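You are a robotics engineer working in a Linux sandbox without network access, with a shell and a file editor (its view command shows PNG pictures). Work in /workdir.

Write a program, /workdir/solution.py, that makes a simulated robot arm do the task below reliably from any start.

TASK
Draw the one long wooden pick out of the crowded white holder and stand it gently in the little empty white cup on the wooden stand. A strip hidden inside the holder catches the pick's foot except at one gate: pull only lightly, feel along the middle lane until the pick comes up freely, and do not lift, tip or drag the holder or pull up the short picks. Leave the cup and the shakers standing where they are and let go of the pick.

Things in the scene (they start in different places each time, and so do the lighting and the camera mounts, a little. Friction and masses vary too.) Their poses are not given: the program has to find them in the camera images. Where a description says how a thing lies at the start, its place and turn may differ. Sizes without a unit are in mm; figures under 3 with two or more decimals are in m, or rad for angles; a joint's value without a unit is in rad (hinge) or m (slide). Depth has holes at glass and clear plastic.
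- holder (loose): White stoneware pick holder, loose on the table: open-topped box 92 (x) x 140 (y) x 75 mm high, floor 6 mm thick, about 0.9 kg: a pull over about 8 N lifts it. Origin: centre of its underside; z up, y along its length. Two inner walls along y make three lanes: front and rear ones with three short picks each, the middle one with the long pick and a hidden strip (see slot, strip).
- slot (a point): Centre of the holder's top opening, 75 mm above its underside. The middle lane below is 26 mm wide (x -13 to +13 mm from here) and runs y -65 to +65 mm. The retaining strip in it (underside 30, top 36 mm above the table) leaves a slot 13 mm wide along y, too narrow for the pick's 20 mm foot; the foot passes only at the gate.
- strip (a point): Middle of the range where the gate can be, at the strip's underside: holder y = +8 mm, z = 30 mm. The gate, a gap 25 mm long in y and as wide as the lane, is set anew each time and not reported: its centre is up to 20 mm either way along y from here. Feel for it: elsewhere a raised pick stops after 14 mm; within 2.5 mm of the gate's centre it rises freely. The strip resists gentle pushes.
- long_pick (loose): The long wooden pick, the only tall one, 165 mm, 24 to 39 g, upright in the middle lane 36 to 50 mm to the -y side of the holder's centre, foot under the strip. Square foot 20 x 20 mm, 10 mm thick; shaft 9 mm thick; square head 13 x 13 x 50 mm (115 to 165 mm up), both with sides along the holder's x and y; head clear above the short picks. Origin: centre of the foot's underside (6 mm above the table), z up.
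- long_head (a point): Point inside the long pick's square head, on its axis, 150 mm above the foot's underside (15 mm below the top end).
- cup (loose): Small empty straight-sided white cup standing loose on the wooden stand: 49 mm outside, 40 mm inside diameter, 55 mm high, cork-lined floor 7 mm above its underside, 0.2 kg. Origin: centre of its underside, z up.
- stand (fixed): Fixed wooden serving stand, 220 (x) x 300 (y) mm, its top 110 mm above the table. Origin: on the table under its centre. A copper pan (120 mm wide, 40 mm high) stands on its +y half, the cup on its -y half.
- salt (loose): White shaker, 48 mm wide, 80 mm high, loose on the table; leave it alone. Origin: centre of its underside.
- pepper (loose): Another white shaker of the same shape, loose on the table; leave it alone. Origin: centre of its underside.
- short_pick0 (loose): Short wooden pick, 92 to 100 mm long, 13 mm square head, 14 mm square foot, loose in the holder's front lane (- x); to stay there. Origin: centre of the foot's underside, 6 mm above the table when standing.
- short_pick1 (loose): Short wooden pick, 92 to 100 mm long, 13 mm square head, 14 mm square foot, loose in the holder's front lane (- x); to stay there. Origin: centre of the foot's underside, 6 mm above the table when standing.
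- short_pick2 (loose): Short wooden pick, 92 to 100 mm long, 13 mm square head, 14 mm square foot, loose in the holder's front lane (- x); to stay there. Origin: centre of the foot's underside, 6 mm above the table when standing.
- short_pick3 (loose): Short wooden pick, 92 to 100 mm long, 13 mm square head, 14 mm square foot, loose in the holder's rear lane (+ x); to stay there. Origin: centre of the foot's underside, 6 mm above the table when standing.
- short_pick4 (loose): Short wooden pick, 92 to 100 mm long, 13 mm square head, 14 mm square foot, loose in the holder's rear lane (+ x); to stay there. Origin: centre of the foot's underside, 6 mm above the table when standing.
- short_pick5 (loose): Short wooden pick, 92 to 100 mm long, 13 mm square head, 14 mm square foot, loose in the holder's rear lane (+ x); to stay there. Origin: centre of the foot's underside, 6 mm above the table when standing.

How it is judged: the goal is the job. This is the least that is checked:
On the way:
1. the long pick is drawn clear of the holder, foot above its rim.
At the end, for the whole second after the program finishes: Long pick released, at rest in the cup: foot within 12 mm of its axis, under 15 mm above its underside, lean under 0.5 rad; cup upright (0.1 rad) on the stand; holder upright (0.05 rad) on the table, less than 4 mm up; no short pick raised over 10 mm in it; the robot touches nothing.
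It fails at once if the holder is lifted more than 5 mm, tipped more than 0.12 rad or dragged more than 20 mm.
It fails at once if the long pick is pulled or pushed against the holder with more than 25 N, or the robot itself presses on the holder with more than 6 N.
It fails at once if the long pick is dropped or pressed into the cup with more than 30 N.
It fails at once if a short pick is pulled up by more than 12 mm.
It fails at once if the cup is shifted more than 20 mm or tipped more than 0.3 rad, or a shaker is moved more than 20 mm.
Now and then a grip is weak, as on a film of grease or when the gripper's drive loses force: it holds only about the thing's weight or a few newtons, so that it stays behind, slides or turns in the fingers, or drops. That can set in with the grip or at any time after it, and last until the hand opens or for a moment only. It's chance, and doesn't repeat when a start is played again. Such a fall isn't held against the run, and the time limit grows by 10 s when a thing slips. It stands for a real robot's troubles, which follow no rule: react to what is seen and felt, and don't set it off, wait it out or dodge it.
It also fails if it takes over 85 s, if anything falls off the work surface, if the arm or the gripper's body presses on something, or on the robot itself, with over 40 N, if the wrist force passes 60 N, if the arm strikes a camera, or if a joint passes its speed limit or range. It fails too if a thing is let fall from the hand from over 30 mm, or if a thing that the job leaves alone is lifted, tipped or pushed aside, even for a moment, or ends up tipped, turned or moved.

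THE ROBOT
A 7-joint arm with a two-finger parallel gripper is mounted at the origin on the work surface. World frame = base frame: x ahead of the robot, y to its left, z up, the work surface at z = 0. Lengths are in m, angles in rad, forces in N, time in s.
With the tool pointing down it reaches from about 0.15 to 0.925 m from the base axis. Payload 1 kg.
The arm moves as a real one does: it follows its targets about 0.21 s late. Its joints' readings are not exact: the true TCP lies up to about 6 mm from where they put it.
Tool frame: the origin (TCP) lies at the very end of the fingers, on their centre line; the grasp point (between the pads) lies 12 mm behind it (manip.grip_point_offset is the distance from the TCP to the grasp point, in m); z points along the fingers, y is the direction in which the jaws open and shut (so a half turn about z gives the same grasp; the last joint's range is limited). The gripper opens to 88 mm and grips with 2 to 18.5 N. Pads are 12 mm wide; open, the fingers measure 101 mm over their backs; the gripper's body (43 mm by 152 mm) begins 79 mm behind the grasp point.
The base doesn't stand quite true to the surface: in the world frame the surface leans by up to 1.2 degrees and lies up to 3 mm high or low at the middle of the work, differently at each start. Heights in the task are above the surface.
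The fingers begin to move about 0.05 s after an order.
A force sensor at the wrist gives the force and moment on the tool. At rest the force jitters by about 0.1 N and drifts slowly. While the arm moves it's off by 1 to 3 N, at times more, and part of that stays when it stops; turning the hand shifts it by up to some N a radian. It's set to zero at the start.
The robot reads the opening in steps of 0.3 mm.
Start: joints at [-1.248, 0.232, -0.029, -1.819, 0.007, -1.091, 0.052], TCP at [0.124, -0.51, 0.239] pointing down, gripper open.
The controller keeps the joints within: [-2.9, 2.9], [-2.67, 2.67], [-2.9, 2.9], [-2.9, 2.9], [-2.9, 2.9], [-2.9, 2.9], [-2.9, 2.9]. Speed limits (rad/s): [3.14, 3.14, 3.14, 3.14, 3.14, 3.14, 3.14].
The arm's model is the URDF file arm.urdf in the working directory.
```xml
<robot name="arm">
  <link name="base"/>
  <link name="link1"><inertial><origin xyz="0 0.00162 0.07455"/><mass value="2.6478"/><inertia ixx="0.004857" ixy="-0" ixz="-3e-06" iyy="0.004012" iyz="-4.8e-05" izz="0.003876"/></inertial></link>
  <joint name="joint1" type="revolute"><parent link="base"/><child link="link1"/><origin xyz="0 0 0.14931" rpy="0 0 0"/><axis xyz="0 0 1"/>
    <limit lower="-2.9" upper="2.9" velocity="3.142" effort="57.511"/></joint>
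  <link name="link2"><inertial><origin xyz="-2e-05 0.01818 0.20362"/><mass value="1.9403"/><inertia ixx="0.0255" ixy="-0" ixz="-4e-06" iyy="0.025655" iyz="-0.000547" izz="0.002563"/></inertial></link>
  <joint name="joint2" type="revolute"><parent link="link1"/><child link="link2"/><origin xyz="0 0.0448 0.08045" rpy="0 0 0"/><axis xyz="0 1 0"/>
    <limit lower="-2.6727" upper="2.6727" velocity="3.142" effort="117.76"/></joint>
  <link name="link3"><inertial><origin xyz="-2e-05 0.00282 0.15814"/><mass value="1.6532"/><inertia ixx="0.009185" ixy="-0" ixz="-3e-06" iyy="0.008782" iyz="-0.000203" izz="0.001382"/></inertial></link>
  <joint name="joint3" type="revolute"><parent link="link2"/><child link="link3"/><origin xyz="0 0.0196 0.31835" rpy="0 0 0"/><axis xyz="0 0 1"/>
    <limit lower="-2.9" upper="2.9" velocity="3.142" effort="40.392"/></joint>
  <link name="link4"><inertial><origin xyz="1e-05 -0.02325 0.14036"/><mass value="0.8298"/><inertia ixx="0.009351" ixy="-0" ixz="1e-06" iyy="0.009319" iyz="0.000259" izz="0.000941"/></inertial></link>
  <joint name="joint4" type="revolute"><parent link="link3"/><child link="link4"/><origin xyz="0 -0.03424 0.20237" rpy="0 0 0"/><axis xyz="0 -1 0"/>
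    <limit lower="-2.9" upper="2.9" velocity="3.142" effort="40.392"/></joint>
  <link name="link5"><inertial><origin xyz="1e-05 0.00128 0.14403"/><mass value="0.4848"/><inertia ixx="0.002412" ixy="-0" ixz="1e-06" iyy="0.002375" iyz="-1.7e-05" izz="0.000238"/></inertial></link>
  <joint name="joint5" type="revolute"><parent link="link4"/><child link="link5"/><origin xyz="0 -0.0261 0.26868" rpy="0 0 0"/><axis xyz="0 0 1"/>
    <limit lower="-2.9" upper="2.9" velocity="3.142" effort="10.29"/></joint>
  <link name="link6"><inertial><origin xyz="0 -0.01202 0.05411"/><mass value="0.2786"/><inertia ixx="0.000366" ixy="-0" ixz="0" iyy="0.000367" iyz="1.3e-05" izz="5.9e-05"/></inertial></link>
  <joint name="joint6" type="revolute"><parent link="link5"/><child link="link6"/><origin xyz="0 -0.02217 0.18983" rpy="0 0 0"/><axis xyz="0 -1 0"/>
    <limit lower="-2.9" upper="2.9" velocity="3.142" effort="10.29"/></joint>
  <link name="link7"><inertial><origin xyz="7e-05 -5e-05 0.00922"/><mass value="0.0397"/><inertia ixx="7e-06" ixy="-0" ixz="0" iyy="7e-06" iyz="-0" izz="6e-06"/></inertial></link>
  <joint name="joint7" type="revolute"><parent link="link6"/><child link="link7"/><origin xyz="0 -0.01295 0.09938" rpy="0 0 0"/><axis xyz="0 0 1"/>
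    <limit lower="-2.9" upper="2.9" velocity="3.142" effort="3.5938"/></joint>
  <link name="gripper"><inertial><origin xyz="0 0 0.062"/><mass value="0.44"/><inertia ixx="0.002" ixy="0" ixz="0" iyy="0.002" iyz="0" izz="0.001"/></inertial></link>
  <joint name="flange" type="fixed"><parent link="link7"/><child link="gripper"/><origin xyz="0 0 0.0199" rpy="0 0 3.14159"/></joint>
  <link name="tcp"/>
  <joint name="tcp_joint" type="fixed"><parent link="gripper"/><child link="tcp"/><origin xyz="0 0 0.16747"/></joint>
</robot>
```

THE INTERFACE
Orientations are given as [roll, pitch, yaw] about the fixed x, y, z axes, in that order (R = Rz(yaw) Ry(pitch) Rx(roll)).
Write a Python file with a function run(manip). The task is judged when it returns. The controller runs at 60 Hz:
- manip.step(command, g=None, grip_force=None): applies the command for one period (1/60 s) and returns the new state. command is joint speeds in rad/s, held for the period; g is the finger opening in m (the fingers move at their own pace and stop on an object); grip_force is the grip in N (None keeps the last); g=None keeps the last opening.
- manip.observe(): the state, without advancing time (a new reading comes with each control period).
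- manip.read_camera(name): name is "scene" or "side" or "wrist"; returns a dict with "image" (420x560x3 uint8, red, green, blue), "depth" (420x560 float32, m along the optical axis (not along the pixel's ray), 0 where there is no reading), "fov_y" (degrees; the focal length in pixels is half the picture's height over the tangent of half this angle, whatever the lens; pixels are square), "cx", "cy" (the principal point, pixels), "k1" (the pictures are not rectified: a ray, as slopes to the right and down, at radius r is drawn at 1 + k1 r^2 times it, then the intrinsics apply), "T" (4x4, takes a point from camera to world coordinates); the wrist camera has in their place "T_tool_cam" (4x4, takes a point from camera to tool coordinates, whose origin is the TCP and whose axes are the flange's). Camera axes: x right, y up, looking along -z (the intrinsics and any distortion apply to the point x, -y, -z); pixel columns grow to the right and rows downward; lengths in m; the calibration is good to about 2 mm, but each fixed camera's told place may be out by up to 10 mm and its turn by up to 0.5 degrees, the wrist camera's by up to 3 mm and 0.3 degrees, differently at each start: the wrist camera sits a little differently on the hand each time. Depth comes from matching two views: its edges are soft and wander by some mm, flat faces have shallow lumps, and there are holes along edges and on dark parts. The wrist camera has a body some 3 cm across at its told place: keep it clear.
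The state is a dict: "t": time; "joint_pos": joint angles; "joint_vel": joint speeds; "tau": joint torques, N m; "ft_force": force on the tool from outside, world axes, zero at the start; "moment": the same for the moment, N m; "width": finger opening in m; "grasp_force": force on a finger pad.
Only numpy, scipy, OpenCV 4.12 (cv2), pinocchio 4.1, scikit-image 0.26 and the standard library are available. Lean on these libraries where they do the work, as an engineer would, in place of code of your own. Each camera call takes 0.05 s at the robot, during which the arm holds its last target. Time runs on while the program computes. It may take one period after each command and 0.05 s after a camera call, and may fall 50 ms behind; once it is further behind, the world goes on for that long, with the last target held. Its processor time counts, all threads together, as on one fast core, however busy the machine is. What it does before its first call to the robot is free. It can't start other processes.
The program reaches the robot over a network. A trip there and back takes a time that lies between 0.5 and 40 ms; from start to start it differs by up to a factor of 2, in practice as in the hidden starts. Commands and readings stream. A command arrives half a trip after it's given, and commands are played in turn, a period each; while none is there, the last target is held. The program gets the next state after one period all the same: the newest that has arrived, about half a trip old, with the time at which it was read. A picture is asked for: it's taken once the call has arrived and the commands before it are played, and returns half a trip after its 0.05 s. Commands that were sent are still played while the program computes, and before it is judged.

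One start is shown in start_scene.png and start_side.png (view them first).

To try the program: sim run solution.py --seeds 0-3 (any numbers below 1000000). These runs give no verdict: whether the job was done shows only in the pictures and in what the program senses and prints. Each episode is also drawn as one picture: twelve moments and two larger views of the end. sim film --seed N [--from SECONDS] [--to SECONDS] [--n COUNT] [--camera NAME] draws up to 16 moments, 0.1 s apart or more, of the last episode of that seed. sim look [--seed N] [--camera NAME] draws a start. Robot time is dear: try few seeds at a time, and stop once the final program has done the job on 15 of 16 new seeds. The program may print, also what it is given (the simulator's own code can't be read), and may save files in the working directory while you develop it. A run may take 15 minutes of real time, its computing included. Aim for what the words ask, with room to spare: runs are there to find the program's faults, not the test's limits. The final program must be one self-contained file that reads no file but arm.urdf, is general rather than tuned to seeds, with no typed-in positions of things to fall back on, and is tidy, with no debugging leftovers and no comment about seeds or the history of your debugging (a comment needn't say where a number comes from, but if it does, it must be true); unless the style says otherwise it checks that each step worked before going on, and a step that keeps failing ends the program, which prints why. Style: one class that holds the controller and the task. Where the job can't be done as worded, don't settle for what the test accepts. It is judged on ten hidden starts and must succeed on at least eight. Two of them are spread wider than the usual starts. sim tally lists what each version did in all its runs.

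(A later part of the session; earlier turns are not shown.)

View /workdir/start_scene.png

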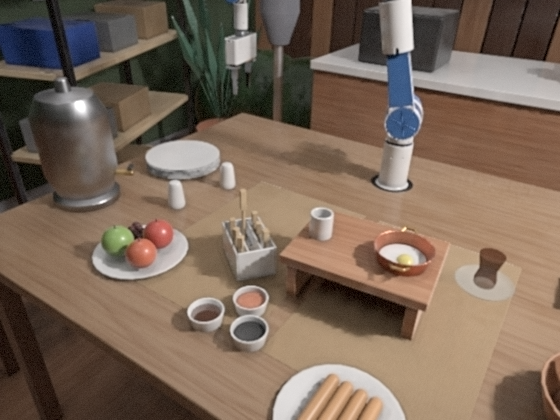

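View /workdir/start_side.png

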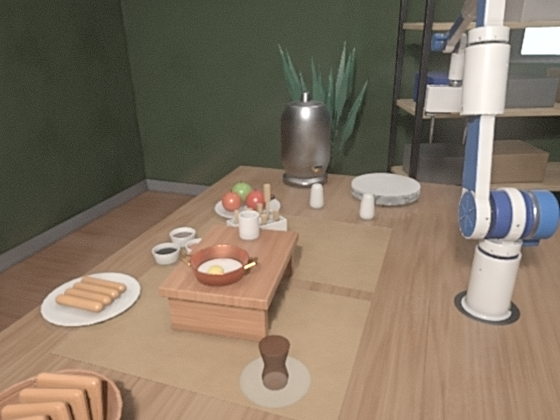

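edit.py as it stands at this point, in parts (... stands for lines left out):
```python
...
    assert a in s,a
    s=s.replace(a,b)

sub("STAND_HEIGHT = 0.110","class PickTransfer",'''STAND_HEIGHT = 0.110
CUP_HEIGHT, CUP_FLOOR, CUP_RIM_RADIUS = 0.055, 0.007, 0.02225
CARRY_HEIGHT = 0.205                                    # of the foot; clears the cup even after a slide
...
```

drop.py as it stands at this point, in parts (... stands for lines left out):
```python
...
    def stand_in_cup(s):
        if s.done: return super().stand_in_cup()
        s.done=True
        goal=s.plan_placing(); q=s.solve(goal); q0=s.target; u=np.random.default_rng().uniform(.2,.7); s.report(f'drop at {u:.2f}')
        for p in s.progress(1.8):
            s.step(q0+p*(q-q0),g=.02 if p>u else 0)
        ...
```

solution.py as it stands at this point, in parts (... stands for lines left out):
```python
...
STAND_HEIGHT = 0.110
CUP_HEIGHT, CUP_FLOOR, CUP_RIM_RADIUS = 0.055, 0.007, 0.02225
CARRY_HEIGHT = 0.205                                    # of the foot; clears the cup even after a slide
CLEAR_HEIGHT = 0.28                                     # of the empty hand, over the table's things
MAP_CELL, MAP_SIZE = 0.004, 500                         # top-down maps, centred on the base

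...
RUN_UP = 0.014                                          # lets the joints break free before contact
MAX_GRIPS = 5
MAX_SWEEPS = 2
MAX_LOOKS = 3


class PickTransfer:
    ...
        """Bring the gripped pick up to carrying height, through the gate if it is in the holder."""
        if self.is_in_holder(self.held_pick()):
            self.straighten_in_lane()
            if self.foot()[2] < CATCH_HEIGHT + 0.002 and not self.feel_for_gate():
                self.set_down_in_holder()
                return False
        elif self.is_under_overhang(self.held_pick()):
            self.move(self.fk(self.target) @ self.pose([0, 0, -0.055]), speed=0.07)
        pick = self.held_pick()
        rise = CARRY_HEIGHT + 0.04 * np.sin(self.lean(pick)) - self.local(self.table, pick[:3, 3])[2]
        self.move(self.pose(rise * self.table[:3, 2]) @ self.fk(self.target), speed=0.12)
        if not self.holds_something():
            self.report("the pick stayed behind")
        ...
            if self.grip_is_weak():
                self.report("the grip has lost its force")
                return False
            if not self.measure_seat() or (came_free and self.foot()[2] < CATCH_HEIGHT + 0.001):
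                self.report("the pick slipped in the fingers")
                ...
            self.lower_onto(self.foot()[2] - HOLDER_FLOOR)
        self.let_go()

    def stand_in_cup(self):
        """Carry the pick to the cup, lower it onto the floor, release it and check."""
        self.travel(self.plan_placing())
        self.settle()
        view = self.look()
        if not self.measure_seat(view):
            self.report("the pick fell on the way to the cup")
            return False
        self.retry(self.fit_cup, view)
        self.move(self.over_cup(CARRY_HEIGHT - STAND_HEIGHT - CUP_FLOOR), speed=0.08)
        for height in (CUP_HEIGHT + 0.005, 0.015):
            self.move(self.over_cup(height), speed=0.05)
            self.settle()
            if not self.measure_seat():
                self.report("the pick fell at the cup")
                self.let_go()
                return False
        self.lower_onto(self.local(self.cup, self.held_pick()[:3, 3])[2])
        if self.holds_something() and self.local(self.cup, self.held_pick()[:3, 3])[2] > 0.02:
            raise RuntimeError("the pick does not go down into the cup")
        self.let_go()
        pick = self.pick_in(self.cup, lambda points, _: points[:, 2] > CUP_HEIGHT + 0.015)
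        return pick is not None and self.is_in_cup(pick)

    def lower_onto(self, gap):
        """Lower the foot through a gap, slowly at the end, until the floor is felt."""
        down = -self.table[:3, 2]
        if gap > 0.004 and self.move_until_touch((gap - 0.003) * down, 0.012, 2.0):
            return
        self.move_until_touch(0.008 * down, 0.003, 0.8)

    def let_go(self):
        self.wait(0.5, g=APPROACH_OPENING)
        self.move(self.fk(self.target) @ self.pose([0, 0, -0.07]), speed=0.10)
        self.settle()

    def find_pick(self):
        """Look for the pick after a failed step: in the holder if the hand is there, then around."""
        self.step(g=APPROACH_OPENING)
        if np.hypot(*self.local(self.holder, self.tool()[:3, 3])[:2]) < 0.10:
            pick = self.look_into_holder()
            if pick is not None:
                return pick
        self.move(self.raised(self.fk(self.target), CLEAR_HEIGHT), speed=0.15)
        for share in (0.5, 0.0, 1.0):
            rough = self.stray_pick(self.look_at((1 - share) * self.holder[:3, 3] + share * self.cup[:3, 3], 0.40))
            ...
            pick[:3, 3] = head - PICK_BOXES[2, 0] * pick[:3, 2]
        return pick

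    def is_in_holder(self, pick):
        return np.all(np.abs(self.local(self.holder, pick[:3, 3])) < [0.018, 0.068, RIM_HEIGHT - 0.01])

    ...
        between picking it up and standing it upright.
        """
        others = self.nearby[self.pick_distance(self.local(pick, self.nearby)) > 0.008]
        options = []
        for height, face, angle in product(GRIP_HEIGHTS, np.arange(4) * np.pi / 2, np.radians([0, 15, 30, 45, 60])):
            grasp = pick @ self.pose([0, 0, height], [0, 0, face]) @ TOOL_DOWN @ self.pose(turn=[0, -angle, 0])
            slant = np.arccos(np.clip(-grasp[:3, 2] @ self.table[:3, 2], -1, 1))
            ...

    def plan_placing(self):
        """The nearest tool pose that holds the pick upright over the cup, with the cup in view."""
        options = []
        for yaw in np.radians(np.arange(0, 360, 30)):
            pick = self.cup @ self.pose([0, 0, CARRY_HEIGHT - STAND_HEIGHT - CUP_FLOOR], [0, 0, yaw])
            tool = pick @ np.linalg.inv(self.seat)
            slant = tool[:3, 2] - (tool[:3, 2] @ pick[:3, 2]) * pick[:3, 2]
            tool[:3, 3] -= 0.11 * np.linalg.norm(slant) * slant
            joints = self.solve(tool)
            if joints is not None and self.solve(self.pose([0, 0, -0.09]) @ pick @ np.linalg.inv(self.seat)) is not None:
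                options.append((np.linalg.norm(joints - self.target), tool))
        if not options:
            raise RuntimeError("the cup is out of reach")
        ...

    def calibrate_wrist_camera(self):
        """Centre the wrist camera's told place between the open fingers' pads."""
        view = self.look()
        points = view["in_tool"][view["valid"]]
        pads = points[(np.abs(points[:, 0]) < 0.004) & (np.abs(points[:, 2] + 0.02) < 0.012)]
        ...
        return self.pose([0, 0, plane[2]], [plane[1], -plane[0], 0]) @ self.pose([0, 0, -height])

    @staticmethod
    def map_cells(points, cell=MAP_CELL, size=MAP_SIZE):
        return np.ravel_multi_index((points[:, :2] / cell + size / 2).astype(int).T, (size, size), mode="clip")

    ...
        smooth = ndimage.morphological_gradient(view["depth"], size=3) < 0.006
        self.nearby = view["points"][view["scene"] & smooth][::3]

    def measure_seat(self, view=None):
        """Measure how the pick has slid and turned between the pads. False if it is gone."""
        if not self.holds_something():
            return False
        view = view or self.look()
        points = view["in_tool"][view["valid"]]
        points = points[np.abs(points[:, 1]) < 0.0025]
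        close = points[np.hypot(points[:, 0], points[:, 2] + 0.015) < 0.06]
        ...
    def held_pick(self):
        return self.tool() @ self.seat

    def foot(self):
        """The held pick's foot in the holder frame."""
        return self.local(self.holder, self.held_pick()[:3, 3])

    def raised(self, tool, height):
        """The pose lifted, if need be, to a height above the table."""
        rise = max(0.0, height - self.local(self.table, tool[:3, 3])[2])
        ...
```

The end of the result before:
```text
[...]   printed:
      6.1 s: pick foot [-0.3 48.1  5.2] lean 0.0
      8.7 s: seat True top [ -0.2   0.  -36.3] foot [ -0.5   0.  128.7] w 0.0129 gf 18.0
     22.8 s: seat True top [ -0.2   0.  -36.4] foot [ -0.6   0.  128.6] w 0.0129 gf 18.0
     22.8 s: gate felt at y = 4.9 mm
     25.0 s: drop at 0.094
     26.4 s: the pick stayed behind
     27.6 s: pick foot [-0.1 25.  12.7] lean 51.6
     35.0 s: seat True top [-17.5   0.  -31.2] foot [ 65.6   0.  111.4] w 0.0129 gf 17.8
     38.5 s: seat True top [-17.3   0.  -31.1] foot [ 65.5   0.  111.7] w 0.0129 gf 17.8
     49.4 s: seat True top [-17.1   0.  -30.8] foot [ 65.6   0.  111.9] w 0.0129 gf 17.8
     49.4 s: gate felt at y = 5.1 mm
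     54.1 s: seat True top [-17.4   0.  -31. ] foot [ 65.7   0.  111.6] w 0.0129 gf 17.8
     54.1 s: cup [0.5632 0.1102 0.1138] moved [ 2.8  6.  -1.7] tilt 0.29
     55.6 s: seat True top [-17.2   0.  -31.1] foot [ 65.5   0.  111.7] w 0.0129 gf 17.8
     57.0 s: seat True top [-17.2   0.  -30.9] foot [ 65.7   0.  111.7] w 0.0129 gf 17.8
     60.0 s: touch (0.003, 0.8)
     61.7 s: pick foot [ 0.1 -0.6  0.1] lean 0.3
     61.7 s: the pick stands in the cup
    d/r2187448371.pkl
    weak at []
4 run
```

```bash
cd /workdir; cat > edit5.py <<'E'
exec(open('edit.py').read().split('sub("STAND_HEIGHT')[0])
sub("    def stand_in_cup(self)","    def lower_onto",'''    def stand_in_cup(self):
        """Carry the pick to the cup, lower it onto the floor, release it and check."""
        self.travel(self.plan_placing())
        if not self.enter_cup():
            self.report("the pick fell out of the fingers")
            self.let_go()
            return False
        self.lower_onto(self.foot(self.cup)[2])
        self.let_go()
        pick = self.look_into_cup()
        return pick is not None and self.is_in_cup(pick)

    def enter_cup(self):
        """Line the foot up with the cup and take it to just above the floor. False if the pick is lost."""
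        hover = CUP_HEIGHT - CUP_FLOOR + 0.010
        for _ in range(MAX_ENTRIES):
            self.settle()
            if not self.measure_seat():
                return False
            self.retry(self.fit_cup, self.look())
            self.move(self.over_cup(CUP_APPROACH), speed=0.08)
            self.move(self.over_cup(hover), speed=0.05)
            self.settle()
            if not self.measure_seat():
                return False
            self.move(self.over_cup(hover), speed=0.05)
            self.move_until_touch((0.012 - hover) * self.cup[:3, 2], 0.025, 3.0)
            self.settle()
            if not self.measure_seat():
                return False
            if self.foot(self.cup)[2] < 0.02:
                return True
            self.report("the foot met resistance on entering the cup")
            self.move(self.over_cup(CUP_APPROACH), speed=0.08)
        raise RuntimeError("the pick does not go down into the cup")

''')
rep("self.pose([0, 0, CARRY_HEIGHT - STAND_HEIGHT - CUP_FLOOR], [0, 0, yaw])","self.pose([0, 0, CUP_APPROACH], [0, 0, yaw])")
rep("CLEAR_HEIGHT = 0.28 ","CUP_APPROACH = CARRY_HEIGHT - STAND_HEIGHT - CUP_FLOOR  # the same, above the cup's floor\nCLEAR_HEIGHT = 0.28 ")
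rep("MAX_LOOKS = 3\n","MAX_ENTRIES = 3\nMAX_LOOKS = 3\n")
sub("    def foot(self)","    def raised",'''    def foot(self, frame):
        """The held pick's foot in a frame."""
        return self.local(frame, self.held_pick()[:3, 3])

''')
rep("self.foot()","self.foot(self.holder)")
rep("self.local(self.table, pick[:3, 3])[2]\n        self.move(self.pose(rise","self.foot(self.table)[2]\n        self.move(self.pose(rise")
rep('''        pick = self.held_pick()
        rise = CARRY_HEIGHT + 0.04 * np.sin(self.lean(pick))''','''        rise = CARRY_HEIGHT + 0.04 * np.sin(self.lean(self.held_pick()))''')
sub('''        """Look for the pick after''',"        self.move(self.raised(self.fk",'''        """Look for the pick after a failed step: in the vessel under the hand, then all around."""
        self.step(g=APPROACH_OPENING)
        for vessel, look_into in ((self.holder, self.look_into_holder), (self.cup, self.look_into_cup)):
            if np.hypot(*self.local(vessel, self.tool()[:3, 3])[:2]) < 0.10:
                pick = look_into()
                if pick is not None:
                    return pick
''')
rep('''    def is_in_holder(self''','''    def look_into_cup(self):
        return self.pick_in(self.cup, lambda points, _: points[:, 2] > CUP_HEIGHT + 0.015)

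    def is_in_holder(self''')
rep("    def measure_seat(self, view=None):","    def measure_seat(self):")
rep("        view = view or self.look()\n","        view = self.look()\n")
rep('''            joints = self.solve(tool)
            if joints is not None and self.solve(self.pose([0, 0, -0.09]) @ pick @ np.linalg.inv(self.seat)) is not None:
''','''            joints = self.solve(tool)
            if joints is not None and self.solve(placed) is not None:
''')
rep('''            pick = self.cup @ self.pose([0, 0, CUP_APPROACH], [0, 0, yaw])
            tool = pick @ np.linalg.inv(self.seat)
            slant = tool[:3, 2] - (tool[:3, 2] @ pick[:3, 2]) * pick[:3, 2]
            tool[:3, 3] -= 0.11 * np.linalg.norm(slant) * slant
''','''            placed = self.cup @ self.pose(turn=[0, 0, yaw]) @ np.linalg.inv(self.seat)
            slant = placed[:3, 2] - (placed[:3, 2] @ up) * up
            stand_off = -0.11 * np.linalg.norm(slant) * slant
            tool = self.pose(CUP_APPROACH * up + stand_off) @ placed
''')
rep('''        options = []
        for yaw''','''        options, up = [], self.cup[:3, 2]
        for yaw''')
rep("def map_cells(points, cell=MAP_CELL, size=MAP_SIZE):","def map_cells(points, cell=MAP_CELL, size=MAP_SIZE):")
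open('solution.py','w').write(s)
E
python edit5.py; sed -i 's/s.foot()/s.foot(s.holder)/' drop2.py; cat solution.py; awk 'length>120{print FILENAME": "FNR}' solution.py
```

```bash
cd /workdir; sed -i 's/uniform(.2,.7)/uniform(.25,.95)/' drop.py; sim run drop.py --seeds 21-23 | grep -v -e drawn
```

```text
"""Draw the long pick out of its holder through the hidden gate and stand it in the cup.

The scene camera gives the rough layout and the wrist camera the exact poses. The gate
is found by sliding the pick's foot along under the strip with a light, regulated pull.
The pick's seat in the fingers is measured before each delicate step; a pick that has
slipped or fallen is looked for and gripped again.

Poses are 4x4 matrices, in the world frame unless their name says otherwise.
"""
from collections import deque
from itertools import product

import cv2
import numpy as np
import pinocchio as pin
from scipy import ndimage, optimize
from scipy.spatial.transform import Rotation

DT = 1 / 60
JOINT_RANGE = np.array([2.9, 2.67, 2.9, 2.9, 2.9, 2.9, 2.9]) - 0.1
JOINT_SPEED = 2.4
JOINT_MOBILITY = np.array([1, 1, 0.05, 1, 1, 1, 1])     # keeps the elbow upright
TOOL_DOWN = np.diag([1.0, -1.0, -1.0, 1.0])

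# Holder frame
RIM_HEIGHT = 0.075
RIM_HALF_SIZE = np.array([0.0435, 0.0675])              # to the middle of the walls
HOLDER_FLOOR = 0.006
SHORT_PICK_TOP = 0.106
STRIP_TOP = 0.036
CATCH_HEIGHT = 0.020                                    # of the foot's underside
GATE_PLAY = 0.0025
SWEEP_START, SWEEP_END = -0.019, 0.034

# Pick frame: foot, shaft and head as (middle height, half width, half length)
PICK_BOXES = np.array([[0.005, 0.010, 0.005], [0.0625, 0.0045, 0.0525], [0.140, 0.0065, 0.025]])
PICK_LENGTH = 0.165
HEAD_WIDTH = 0.013
GRIP_HEIGHTS = (0.128, 0.140, 0.150)                    # of the fingertips, the deepest grip first

STAND_HEIGHT = 0.110
CUP_HEIGHT, CUP_FLOOR, CUP_RIM_RADIUS = 0.055, 0.007, 0.02225
CARRY_HEIGHT = 0.205                                    # of the foot; clears the cup even after a slide
CUP_APPROACH = CARRY_HEIGHT - STAND_HEIGHT - CUP_FLOOR  # the same, above the cup's floor
CLEAR_HEIGHT = 0.28                                     # of the empty hand, over the table's things
MAP_CELL, MAP_SIZE = 0.004, 500                         # top-down maps, centred on the base

# Room for the fingers, the gripper's body, the camera and the wrist: box corners in the tool frame
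HAND_BOXES = np.array([[[-0.009, -0.030, -0.090], [0.009, 0.030, -0.009]],
                       [[-0.028, -0.085, -0.180], [0.028, 0.085, -0.080]],
                       [[0.020, -0.045, -0.180], [0.100, 0.020, -0.120]],
                       [[-0.060, -0.060, -0.380], [0.060, 0.060, -0.170]]])
GRIP_FORCE = 18.0
APPROACH_OPENING = 0.036

PULL = 1.6                                              # N, kept against the strip
TOUCH = 0.6                                             # N, counts as contact
PULL_GAIN = 0.0003                                      # m/s per N of error
PULL_GIVE = 0.0002                                      # m per N, damps the pull
CREEP_SPEED = 0.0008
SLIDE_SPEED, SLIDE_ACCELERATION = 0.004, 0.003
RUN_UP = 0.014                                          # lets the joints break free before contact
MAX_GRIPS = 5
MAX_SWEEPS = 2
MAX_ENTRIES = 3
MAX_LOOKS = 3


class PickTransfer:
    """Controller, perception and task. A step that cannot be retried raises RuntimeError."""

    def __init__(self, manip):
        self.manip = manip
        self.model = pin.buildModelFromUrdf("arm.urdf")
        self.data = self.model.createData()
        self.tcp = self.model.getFrameId("tcp")
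        self.rays = {}
        self.state = manip.observe()
        self.target = np.array(self.state["joint_pos"])
        self.rest_posture = self.target.copy()
        self.forces = deque([self.state["ft_force"]], maxlen=15)
        self.grip_forces = deque([0.0], maxlen=15)
        self.tool_cam = None        # wrist camera in the tool frame
        self.table = None           # frame on the work surface, z along its normal
        self.holder = None
        self.cup = None             # centre of the cup's floor
        self.relief = None          # height map of the undisturbed scene
        self.nearby = None          # points around the pick when it was last found
        self.seat = None            # pick in the tool frame
        self.sweep_from = SWEEP_START

    # ---------------------------------------------------------------- task

    def run(self):
        self.survey()
        pick = self.inspect_holder()
        for _ in range(MAX_GRIPS):
            if self.grip(pick) and self.draw_out() and self.stand_in_cup():
                self.report("the pick stands in the cup")
                return
            pick = self.find_pick()
            if self.is_in_cup(pick):
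                self.report("the pick has come to rest in the cup")
                return
        raise RuntimeError(f"the pick was not placed in {MAX_GRIPS} grips")

    def survey(self):
        """Find holder and cup roughly, and map the way between them to find a fallen pick by."""
        self.calibrate_wrist_camera()
        self.table, self.holder, self.cup = self.retry(self.rough_layout, self.look("scene"))
        view = self.look_at((self.holder[:3, 3] + self.cup[:3, 3]) / 2, 0.40)
        points, cells = self.map_points(view)
        relief = np.zeros(MAP_SIZE ** 2)
        np.maximum.at(relief, cells, points[:, 2])
        self.relief = ndimage.maximum_filter(relief.reshape(MAP_SIZE, MAP_SIZE), 3).ravel()

    def inspect_holder(self):
        """Measure the holder, then again with the hand turned as for the grip."""
        self.retry(self.fit_holder, self.look_at(self.world(self.holder, [0, 0, RIM_HEIGHT]), 0.26))
        pick = self.look_into_holder()
        if pick is None:
            raise RuntimeError("no long pick is seen in the holder")
        if self.local(self.holder, pick[:3, 3])[1] > 0:
            self.holder = self.holder @ self.pose(turn=[0, 0, np.pi])
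        return pick

    def grip(self, pick):
        """Close the fingers on the pick's head and check that it sits between them."""
        grasp = self.plan_grasp(pick)
        ready = grasp @ self.pose([0, 0, -0.055])
        self.step(g=APPROACH_OPENING)
        if self.is_in_holder(pick) and self.lean(pick) < np.radians(10):
            self.travel(ready)
            self.move(grasp, speed=0.07)
            self.settle()
        else:
            self.travel(self.raised(ready, CLEAR_HEIGHT))
            self.move(ready, speed=0.15)
            self.move(grasp @ self.pose([0, 0, -0.007]), speed=0.07)
            self.settle()
            self.move_until_touch(0.007 * grasp[:3, 2], 0.003, 0.9)
        self.wait(0.5, g=0.0, grip_force=GRIP_FORCE)
        self.seat = np.linalg.inv(self.tool()) @ pick
        if self.measure_seat():
            return True
        self.report("the fingers missed the head")
        self.let_go()
        return False

    def draw_out(self):
        """Bring the gripped pick up to carrying height, through the gate if it is in the holder."""
        if self.is_in_holder(self.held_pick()):
            self.straighten_in_lane()
            if self.foot(self.holder)[2] < CATCH_HEIGHT + 0.002 and not self.feel_for_gate():
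                self.set_down_in_holder()
                return False
        elif self.is_under_overhang(self.held_pick()):
            self.move(self.fk(self.target) @ self.pose([0, 0, -0.055]), speed=0.07)
        rise = CARRY_HEIGHT + 0.04 * np.sin(self.lean(self.held_pick())) - self.foot(self.table)[2]
        self.move(self.pose(rise * self.table[:3, 2]) @ self.fk(self.target), speed=0.12)
        if not self.holds_something():
            self.report("the pick stayed behind")
        return self.holds_something()

    def straighten_in_lane(self):
        """Turn a pick that was gripped leaning upright about its foot, square to the lane."""
        pick = np.linalg.inv(self.holder) @ self.held_pick()
        if pick[2, 2] > np.cos(np.radians(3)):
            return
        heading = self.aligned(pick, [0, 0, 1])[:2, 0]
        yaw = np.round(np.arctan2(heading[1], heading[0]) / (np.pi / 2)) * np.pi / 2
        under_strip = pick[2, 3] < CATCH_HEIGHT
        height = (HOLDER_FLOOR + CATCH_HEIGHT) / 2 if under_strip else pick[2, 3] + 0.004
        upright = self.holder @ self.pose([0, np.clip(pick[1, 3], -0.05, 0.05), height], [0, 0, yaw])
        self.move(upright @ np.linalg.inv(self.seat), speed=0.05, pivot=self.seat[:3, 3])
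        self.settle()
        self.measure_seat()

    def feel_for_gate(self):
        """Take the foot up through the gate. False if the grip fails on the way."""
        for sweep in range(MAX_SWEEPS):
            self.move_foot(z=(HOLDER_FLOOR + CATCH_HEIGHT) / 2)
            self.move_foot(y=self.sweep_from - RUN_UP, z=CATCH_HEIGHT - 0.003)
            self.settle()
            came_free, edge = self.slide_under_strip(SLIDE_SPEED / (1 + 0.5 * sweep))
            self.sweep_from = max(SWEEP_START, edge - 0.005)
            self.wait(0.2)
            if self.grip_is_weak():
                self.report("the grip has lost its force")
                return False
            if not self.measure_seat() or (came_free and self.foot(self.holder)[2] < CATCH_HEIGHT + 0.001):
                self.report("the pick slipped in the fingers")
                return False
            if not came_free:
                self.report("no gate was felt along the lane")
                self.sweep_from = SWEEP_START
                continue
            self.report(f"gate felt at y = {1000 * (edge + GATE_PLAY):.1f} mm")
            self.move_foot(y=edge + GATE_PLAY)
            if not self.move_until_touch((STRIP_TOP + 0.002 - self.foot(self.holder)[2]) * self.holder[:3, 2], 0.010, 2.5):
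                return True
            self.report("the foot caught in the gate")
        self.set_down_in_holder()
        raise RuntimeError("the pick does not come up anywhere along the lane")

    def slide_under_strip(self, speed):
        """Pull lightly and slide along the lane for as long as the strip holds the foot.

        The hand never gets further than the gate's play beyond the last contact, so it
        stops in the middle of the gate and rises there. Returns whether the hand came up
        freely, and the foot's y at the last contact.
        """
        start = self.fk(self.target)
        along, up = self.holder[:3, 1], self.holder[:3, 2]
        unloaded = self.force(15)
        first = self.foot(self.holder)[1]
        edge, catch = self.sweep_from, CATCH_HEIGHT + 0.001
        slid = raised = advance = 0.0
        deadline = self.state["t"] + 10 + 1.5 * (SWEEP_END - first) / speed
        while self.state["t"] < deadline and not self.grip_is_weak():
            pull = (unloaded - self.force(3)) @ up
            _, y, z = self.foot(self.holder)
            if pull > TOUCH:
                edge, catch = max(y, edge), z
                climb = PULL_GAIN * (PULL - pull)
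            else:
                climb = CREEP_SPEED if z < catch + 0.0012 else 3 * CREEP_SPEED
            if z > catch + 0.003:
                return True, edge
            if y > SWEEP_END:
                break
            room = edge + GATE_PLAY - first - slid
            advance = np.clip(room / 0.25, 0, min(speed, advance + SLIDE_ACCELERATION * DT))
            slid += advance * DT
            raised += climb * DT
            give = PULL_GIVE * max(0.0, pull - TOUCH)
            self.step(self.ik(self.pose(slid * along + (raised - give) * up) @ start, self.target))
        return False, edge

    def set_down_in_holder(self):
        """Lower whatever is still in the fingers to the holder's floor and release it."""
        if self.measure_seat():
            self.lower_onto(self.foot(self.holder)[2] - HOLDER_FLOOR)
        self.let_go()

    def stand_in_cup(self):
        """Carry the pick to the cup, lower it onto the floor, release it and check."""
        self.travel(self.plan_placing())
        if not self.enter_cup():
            self.report("the pick fell out of the fingers")
            self.let_go()
            return False
        self.lower_onto(self.foot(self.cup)[2])
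        self.let_go()
        pick = self.look_into_cup()
        return pick is not None and self.is_in_cup(pick)

    def enter_cup(self):
        """Line the foot up with the cup and take it to just above the floor. False if the pick is lost."""
        hover = CUP_HEIGHT - CUP_FLOOR + 0.010
        for _ in range(MAX_ENTRIES):
            self.settle()
            if not self.measure_seat():
                return False
            self.retry(self.fit_cup, self.look())
            self.move(self.over_cup(CUP_APPROACH), speed=0.08)
            self.move(self.over_cup(hover), speed=0.05)
            self.settle()
            if not self.measure_seat():
                return False
            self.move(self.over_cup(hover), speed=0.05)
            self.move_until_touch((0.012 - hover) * self.cup[:3, 2], 0.025, 3.0)
            self.settle()
            if not self.measure_seat():
                return False
            if self.foot(self.cup)[2] < 0.02:
                return True
            self.report("the foot met resistance on entering the cup")
            self.move(self.over_cup(CUP_APPROACH), speed=0.08)
        raise RuntimeError("the pick does not go down into the cup")

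    def lower_onto(self, gap):
        """Lower the foot through a gap, slowly at the end, until the floor is felt."""
        down = -self.table[:3, 2]
        if gap > 0.004 and self.move_until_touch((gap - 0.003) * down, 0.012, 2.0):
            return
        self.move_until_touch(0.008 * down, 0.003, 0.8)

    def let_go(self):
        self.wait(0.5, g=APPROACH_OPENING)
        self.move(self.fk(self.target) @ self.pose([0, 0, -0.07]), speed=0.10)
        self.settle()

    def find_pick(self):
        """Look for the pick after a failed step: in the vessel under the hand, then all around."""
        self.step(g=APPROACH_OPENING)
        for vessel, look_into in ((self.holder, self.look_into_holder), (self.cup, self.look_into_cup)):
            if np.hypot(*self.local(vessel, self.tool()[:3, 3])[:2]) < 0.10:
                pick = look_into()
                if pick is not None:
                    return pick
        self.move(self.raised(self.fk(self.target), CLEAR_HEIGHT), speed=0.15)
        for share in (0.5, 0.0, 1.0):
            rough = self.stray_pick(self.look_at((1 - share) * self.holder[:3, 3] + share * self.cup[:3, 3], 0.40))
            if rough is None:
                continue
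            middle = self.world(rough, [0, 0, PICK_LENGTH / 2])
            height = self.local(self.table, middle)[2]
            if self.is_in_holder(rough):
                pick = self.look_into_holder()
            else:
                pick = self.stray_pick(self.look_at(middle, max(0.22, height + 0.14)))
            if pick is not None:
                return pick
        raise RuntimeError("the pick is lost from sight")

    def look_into_holder(self):
        """From straight above, refresh the holder's pose and find the long pick in it."""
        faces_outward = self.holder[:2, 0] @ self.holder[:2, 3] > 0
< truncated lines 320-535 >
... heading = np.arctan2(guess[1, 0], guess[0, 0])
        start = max(vote(heading + turn) for turn in np.radians(np.arange(-90, 90, 2)))[1:]
        fit = optimize.least_squares(lambda x: (np.abs(rim @ axes(x[0]) - x[1:]) - RIM_HALF_SIZE).max(axis=1),
                                     start, loss="cauchy", f_scale=0.002)
        on_outline = (rim @ axes(fit.x[0]) - fit.x[1:])[np.abs(fit.fun) < 0.003]
        sectors = np.histogram(np.arctan2(*on_outline.T), 36, (-np.pi, np.pi))[0]
        if np.mean(sectors > 2) < 0.6:
            raise RuntimeError("the white thing in view is not the holder")
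        centre = guess[:2, 3] + axes(fit.x[0]) @ fit.x[1:]
        self.holder = self.table @ self.pose([*centre, 0], [0, 0, fit.x[0]])

    def fit_cup(self, view):
        """Fit the cup's rim, leaving out the pick in the hand."""
        points, white = view["points"][view["scene"]], view["white"][view["scene"]]
        near = np.hypot(*self.local(self.cup, points).T[:2]) < 0.10
        near &= self.pick_distance(self.local(self.held_pick(), points)) > 0.004
        on_stand = near & (np.abs(self.local(self.table, points)[:, 2] - STAND_HEIGHT) < 0.015)
        surface = self.fit_surface(points[on_stand], STAND_HEIGHT)
        points = self.local(surface, points[near & white])
        centre = self.local(surface, self.cup[:3, 3])[:2]
        rim = points[(np.abs(points[:, 2] - STAND_HEIGHT - CUP_HEIGHT) < 0.005)
                     & (np.hypot(*(points[:, :2] - centre).T) < 0.055), :2]
        if len(rim) < 80:
            raise RuntimeError("the cup's rim is not seen")
        fit = optimize.least_squares(lambda c: np.hypot(*(rim - c).T) - CUP_RIM_RADIUS,
                                     rim.mean(axis=0), loss="cauchy", f_scale=0.002)
        if np.mean(np.abs(fit.fun) < 0.003) < 0.6:
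            raise RuntimeError("the white thing on the stand is not the cup")
        self.cup = surface @ self.pose([*fit.x, STAND_HEIGHT + CUP_FLOOR])

    @staticmethod
    def pick_distance(points):
        """Signed distance from the pick's surface, of points in its frame."""
        across = np.abs(points[:, :2]).max(axis=1, keepdims=True) - PICK_BOXES[:, 1]
        along = np.abs(points[:, 2:] - PICK_BOXES[:, 0]) - PICK_BOXES[:, 2]
        return np.maximum(across, along).min(axis=1)

    def fit_pick(self, points, guess, free):
        """Refine the pick's pose. Returns it and the number of points on its surface.

        free names the shifts (0-2) and turns (3-5) about the head that may change.
        """
        near = points[self.pick_distance(self.local(guess, points)) < 0.008]
        if len(near) < 30:
            return guess, 0
        near = near[::1 + len(near) // 600]
        head = self.pose([0, 0, PICK_BOXES[2, 0]])
        to_foot = np.linalg.inv(head)

        def moved(x):
            change = np.zeros(6)
            change[list(free)] = x
            return guess @ head @ self.pose(change[:3], 10 * change[3:]) @ to_foot

        x = np.zeros(len(free))
        for scale in (0.002, 0.0007):
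            x = optimize.least_squares(lambda x: self.pick_distance(self.local(moved(x), near)), x, loss="cauchy",
                                       f_scale=scale, x_scale=0.001, max_nfev=15, ftol=1e-4).x
        return moved(x), np.sum(np.abs(self.pick_distance(self.local(moved(x), points))) < 0.0015)

    def match_pick(self, points):
        """The pick's pose from points that are mostly on it, in a frame on the floor below, or None."""
        centre = points.mean(axis=0)
        axis = np.linalg.eigh(np.cov(points.T))[1][:, 2]
        top = np.median(points[points[:, 2] >= np.percentile(points[:, 2], 85)], axis=0)
        guesses = [self.pose(top - [0, 0, PICK_LENGTH])]
        for direction in (axis, -axis):
            if direction[2] > -0.6:
                lean, heading = np.arccos(direction[2]), np.arctan2(direction[1], direction[0])
                guess = self.pose(turn=[0, 0, heading]) @ self.pose(turn=[0, lean, 0])
                if lean < 0.4:
                    guess = guess @ self.pose(turn=[0, 0, -heading])
                end = np.percentile((points - centre) @ direction, 99)
                guess[:3, 3] = centre + (end - PICK_LENGTH) * direction - [0, 0, 0.004]
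                guesses.append(guess)
        fits = [self.fit_pick(points, guess, range(5)) for guess in guesses]
        pick, support = max(fits, key=lambda fit: fit[1] * (fit[0][2, 3] > -0.005))
        if support < 0.45 * len(points) or pick[2, 3] <= -0.005:
            return None
        if pick[2, 2] > np.cos(np.radians(3)):
            return self.pose(self.world(pick, [0, 0, PICK_LENGTH]) - [0, 0, PICK_LENGTH])
        return pick

    def pick_in(self, frame, select):
        """The pick in the holder or the cup, or None. select marks the points that may be on it."""
        for _ in range(MAX_LOOKS):
            view = self.look()
            self.note_surroundings(view)
            points = self.local(frame, view["points"][view["scene"]])
            near = np.hypot(*points.T[:2]) < 0.11
            points = points[near][select(points[near], view["white"][view["scene"]][near])]
            pick = self.match_pick(points) if len(points) > 300 else None
            if pick is not None:
                return frame @ pick
        return None

    def may_be_pick_in_holder(self, points, white):
        """Points (holder frame) above the short picks or wooden in the middle lane, neighbours left out."""
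        on_table = self.local(self.table, self.world(self.holder, points))
        within = np.all(np.abs(points[:, :2]) < RIM_HALF_SIZE, axis=1)
        new = on_table[:, 2] > self.relief[self.map_cells(on_table)] + 0.005
        in_lane = (np.abs(points[:, 0]) < 0.008) & (points[:, 2] > STRIP_TOP + 0.015) & ~white
        return (within | (new & (points[:, 2] > RIM_HEIGHT))) & (in_lane | (points[:, 2] > SHORT_PICK_TOP + 0.008))

    def stray_pick(self, view):
        """The pick among the things higher than in the survey, the short picks' lanes apart, or None."""
        self.note_surroundings(view)
        points, cells = self.map_points(view)
        new = points[:, 2] > self.relief[cells] + 0.005
        x, y, z = self.local(self.holder, view["points"][view["scene"]]).T
        new &= ~((np.abs(np.abs(x) - 0.035) < 0.024) & (np.abs(y) < 0.08) & (z < SHORT_PICK_TOP + 0.002))
        points, cells = points[new], cells[new]
        occupied = np.bincount(cells, minlength=MAP_SIZE ** 2).reshape(MAP_SIZE, MAP_SIZE) > 2
        labels = ndimage.label(ndimage.maximum_filter(occupied, 4))[0].ravel()[cells]
        sizes = np.bincount(labels, minlength=2)
        for label in 1 + np.argsort(-sizes[1:])[:5]:
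            blob = points[labels == label]
            if len(blob) < 150:
                break
            _, width, length = np.sqrt(12 * np.linalg.eigvalsh(np.cov(blob.T)).clip(0))
            pick = self.match_pick(blob) if width < 0.04 and 0.06 < length < 0.24 else None
            if pick is not None:
                return self.table @ pick
        return None

    def note_surroundings(self, view):
        """Keep a picture's points, without those smeared across depth edges, as obstacles."""
        smooth = ndimage.morphological_gradient(view["depth"], size=3) < 0.006
        self.nearby = view["points"][view["scene"] & smooth][::3]

    def measure_seat(self):
        """Measure how the pick has slid and turned between the pads. False if it is gone."""
        if not self.holds_something():
            return False
        view = self.look()
        points = view["in_tool"][view["valid"]]
        points = points[np.abs(points[:, 1]) < 0.0025]
        close = points[np.hypot(points[:, 0], points[:, 2] + 0.015) < 0.06]
        if len(close) < 50:
            return False

        def face(pitch):
            turned = self.pose(turn=[0, pitch, 0]) @ TOOL_DOWN
            across, _, along = self.local(turned, close).T
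            counts, edges = np.histogram(across, np.arange(-0.03, 0.03, 0.0005))
            counts = np.convolve(counts, np.ones(3), "same")
            offset = edges[counts.argmax()]
            on_face = along[np.abs(across - offset) < 0.0015]
            top = np.percentile(on_face, 99) if len(on_face) else 0.0
            return counts.max(), turned @ self.pose([offset - HEAD_WIDTH / 2, 0, top - PICK_LENGTH])

        last = np.arctan2(-self.seat[0, 2], -self.seat[2, 2])
        guess = max((face(last + turn) for turn in np.radians(np.arange(-50, 51, 2))), key=lambda f: f[0])[1]
        seat, support = self.fit_pick(points, guess, free=(0, 2, 4))
        if support < 100:
            return False
        self.seat = seat
        return True

    def holds_something(self):
        return abs(self.state["width"] - HEAD_WIDTH) < 0.0055

    def grip_is_weak(self):
        return max(self.grip_forces) < 0.7 * GRIP_FORCE

    # -------------------------------------------------------------- motion

    def fk(self, joints):
        pin.framesForwardKinematics(self.model, self.data, np.asarray(joints))
        return self.data.oMf[self.tcp].homogeneous.copy()

    def ik(self, goal, joints, iterations=2):
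        for _ in range(iterations):
            now = self.fk(joints)
            error = np.r_[goal[:3, 3] - now[:3, 3], pin.log3(goal[:3, :3] @ now[:3, :3].T)]
            jacobian = pin.computeFrameJacobian(self.model, self.data, joints, self.tcp, pin.LOCAL_WORLD_ALIGNED)
            weighted = jacobian * JOINT_MOBILITY
            change = weighted.T @ np.linalg.solve(weighted @ jacobian.T + 1e-5 * np.eye(6), error)
            joints = joints + change / max(1.0, np.abs(change).max() / 0.3)
        return joints

    def solve(self, goal):
        """Joints for a far pose, within range and with the wrist well bent, or None."""
        resting = np.r_[np.arctan2(goal[1, 3], goal[0, 3]), self.rest_posture[1:]]
        for start in (self.target, resting):
            joints = self.ik(goal, start, 25)
            joints[4:] = (joints[4:] + np.pi) % (2 * np.pi) - np.pi
            usable = np.all(np.abs(joints) < JOINT_RANGE - 0.1) and max(joints[3], joints[5]) < -0.25
            if usable and np.allclose(self.fk(joints), goal, atol=1e-3):
                return joints
        return None

    def step(self, joints=None, **gripper):
        speed = np.zeros(7)
        if joints is not None:
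            speed = (np.clip(joints, -JOINT_RANGE, JOINT_RANGE) - self.target) / DT
            speed /= max(1.0, np.abs(speed).max() / JOINT_SPEED)
        self.target = self.target + speed * DT
        self.state = self.manip.step(speed, **gripper)
        self.forces.append(self.state["ft_force"])
        self.grip_forces.append(self.state["grasp_force"])

    def wait(self, seconds, **gripper):
        for _ in range(round(seconds / DT)):
            self.step(**gripper)

    def settle(self):
        """Let the lagging arm catch up with its target."""
        self.wait(0.45)

    @staticmethod
    def progress(duration):
        """Minimum-jerk progress from 0 to 1, one value a period."""
        u = np.linspace(0, 1, round(duration / DT) + 1)[1:]
        return u ** 3 * (10 - 15 * u + 6 * u ** 2)

    def move(self, goal, speed, pivot=(0, 0, 0)):
        """Move a point of the tool frame along a straight line, at a mean speed."""
        start, goal = self.fk(self.target) @ self.pose(pivot), goal @ self.pose(pivot)
        shift, turn = goal[:3, 3] - start[:3, 3], pin.log3(goal[:3, :3] @ start[:3, :3].T)
        extent = max(np.linalg.norm(shift), np.linalg.norm(turn) / 6)
        if extent < 0.0002:
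            return
        for s in self.progress(max(0.35, extent / speed)):
            frame = self.pose(turn=s * turn) @ start
            frame[:3, 3] = start[:3, 3] + s * shift
            self.step(self.ik(frame @ self.pose(np.negative(pivot)), self.target))

    def travel(self, goal):
        """Move through free space, in joint space."""
        start, joints = self.target, self.solve(goal)
        if joints is None:
            raise RuntimeError("a pose is out of the arm's reach")
        distance = np.linalg.norm(goal[:3, 3] - self.fk(start)[:3, 3])
        for s in self.progress(max(0.5 + distance / 0.35, np.abs(joints - start).max())):
            self.step(start + s * (joints - start))

    def move_foot(self, y=None, z=None):
        """Move the held pick's foot to a place in the lane (holder frame)."""
        foot = self.local(self.holder, (self.fk(self.target) @ self.seat)[:3, 3])
        shift = [0, 0 if y is None else y - foot[1], 0 if z is None else z - foot[2]]
        self.move(self.pose(self.holder[:3, :3] @ shift) @ self.fk(self.target), speed=0.03)

    def move_until_touch(self, shift, speed, limit):
        """Shift the tool steadily. True, and eased off again, if a force above the limit opposes it."""
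        direction = shift / np.linalg.norm(shift)
        goal, unloaded = self.fk(self.target), self.force(15)
        steps = round(np.linalg.norm(shift) / speed / DT)
        for k in range(steps + 15):
            if (unloaded - self.force(4)) @ direction > limit:
                self.move(self.pose(-0.25 * speed * direction) @ goal, speed=0.05)
                return True
            if k < steps:
                goal[:3, 3] += direction * speed * DT
            self.step(self.ik(goal, self.target))
        return False

    def force(self, samples):
        return np.mean(list(self.forces)[-samples:], axis=0)

    # ------------------------------------------------------------ geometry

    def tool(self):
        return self.fk(self.state["joint_pos"])

    def held_pick(self):
        return self.tool() @ self.seat

    def foot(self, frame):
        """The held pick's foot in a frame."""
        return self.local(frame, self.held_pick()[:3, 3])

    def raised(self, tool, height):
        """The pose lifted, if need be, to a height above the table."""
        rise = max(0.0, height - self.local(self.table, tool[:3, 3])[2])
        return self.pose(rise * self.table[:3, 2]) @ tool

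    def lean(self, pick):
        return np.arccos(np.clip(pick[:3, 2] @ self.table[:3, 2], -1, 1))

    @staticmethod
    def aligned(pick, direction):
        """The pick turned the short way about its foot to point in a direction."""
        turned = pick.copy()
        turned[:3, :3] = Rotation.align_vectors(direction, pick[:3, 2])[0].as_matrix() @ pick[:3, :3]
        return turned

    @staticmethod
    def pose(shift=(0, 0, 0), turn=(0, 0, 0)):
        return pin.SE3(pin.exp3(np.array(turn, float)), np.array(shift, float)).homogeneous

    @staticmethod
    def local(frame, points):
        return (points - frame[:3, 3]) @ frame[:3, :3]

    @staticmethod
    def world(frame, points):
        return np.asarray(points) @ frame[:3, :3].T + frame[:3, 3]


def run(manip):
    try:
        PickTransfer(manip).run()
    except RuntimeError as reason:
        print(f"Stopped: {reason}")
solution.py: 200
```

```text
seed 21: ran (36.66 s, 0.67 s of it while the program computed)
  peaks (forces smoothed over 0.04 s; joint_speed as a share of its limit): {'wrist_N': 2.79, 'joint_speed': 0.55}
  printed:
      6.9 s: pick foot [ 0.1 44.   5.2] lean 0.0
      9.5 s: seat True top [ -0.8   0.  -36.1] foot [ -0.8   0.  128.9] w 0.0129 gf 18.0
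     25.7 s: seat True top [ -0.8   0.  -36.2] foot [ -0.8   0.  128.8] w 0.0129 gf 18.0
     25.7 s: gate felt at y = 13.9 mm
     29.2 s: drop at 0.69
     31.7 s: pick none
     33.5 s: stray foot [552.2 -19.3   8.6] axis [ 0.44  0.9  -0.04]
     35.2 s: stray foot [551.4 -18.6   9.2] axis [ 0.44  0.89 -0.04]
    STOP there is no room to grip the pick where it lies
    d/r2188402411.pkl
    weak at []
seed 22: ran (34.37 s, 0.95 s of it while the program computed)
  peaks (forces smoothed over 0.04 s; joint_speed as a share of its limit): {'wrist_N': 2.44, 'joint_speed': 0.29}
  printed:
      6.6 s: pick foot [  0.2 -37.8   5.3] lean 0.0
      9.2 s: seat True top [ -2.    0.  -36.2] foot [ -2.    0.  128.8] w 0.0129 gf 18.0
     23.4 s: seat True top [ -2.    0.  -36.2] foot [ -2.5   0.  128.8] w 0.0129 gf 18.0
     23.4 s: gate felt at y = 6.2 mm
     27.0 s: drop at 0.37
     29.5 s: pick none
     31.2 s: stray foot [595.4  -1.8   8.8] axis [ 0.45  0.89 -0.03]
     32.9 s: stray foot [5.948e+02 1.000e-01 9.100e+00] axis [ 0.45  0.89 -0.03]
    STOP there is no room to grip the pick where it lies
    d/r2188369494.pkl
    weak at []
seed 23: ran (35.64 s, 0.53 s of it while the program computed)
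  peaks (forces smoothed over 0.04 s; joint_speed as a share of its limit): {'wrist_N': 2.24, 'joint_speed': 0.45}
  printed:
      6.1 s: pick foot [-2.2 47.2  5.2] lean 0.0
      8.8 s: seat True top [ -0.    0.  -36.7] foot [ -0.4   0.  128.3] w 0.0129 gf 18.0
     25.0 s: seat True top [ -0.2   0.  -36.9] foot [-1.000e-01  0.000e+00  1.281e+02] w 0.0129 gf 18.0
     25.0 s: gate felt at y = 13.8 mm
     28.4 s: drop at 0.31
     31.0 s: pick none
     32.6 s: stray foot [567.7 -66.9   8.5] axis [ 0.68  0.73 -0.02]
     34.2 s: stray foot [567.3 -65.6   9. ] axis [ 0.69  0.72 -0.03]
    STOP there is no room to grip the pick where it lies
    d/r2188393864.pkl
    weak at []
3 run
```

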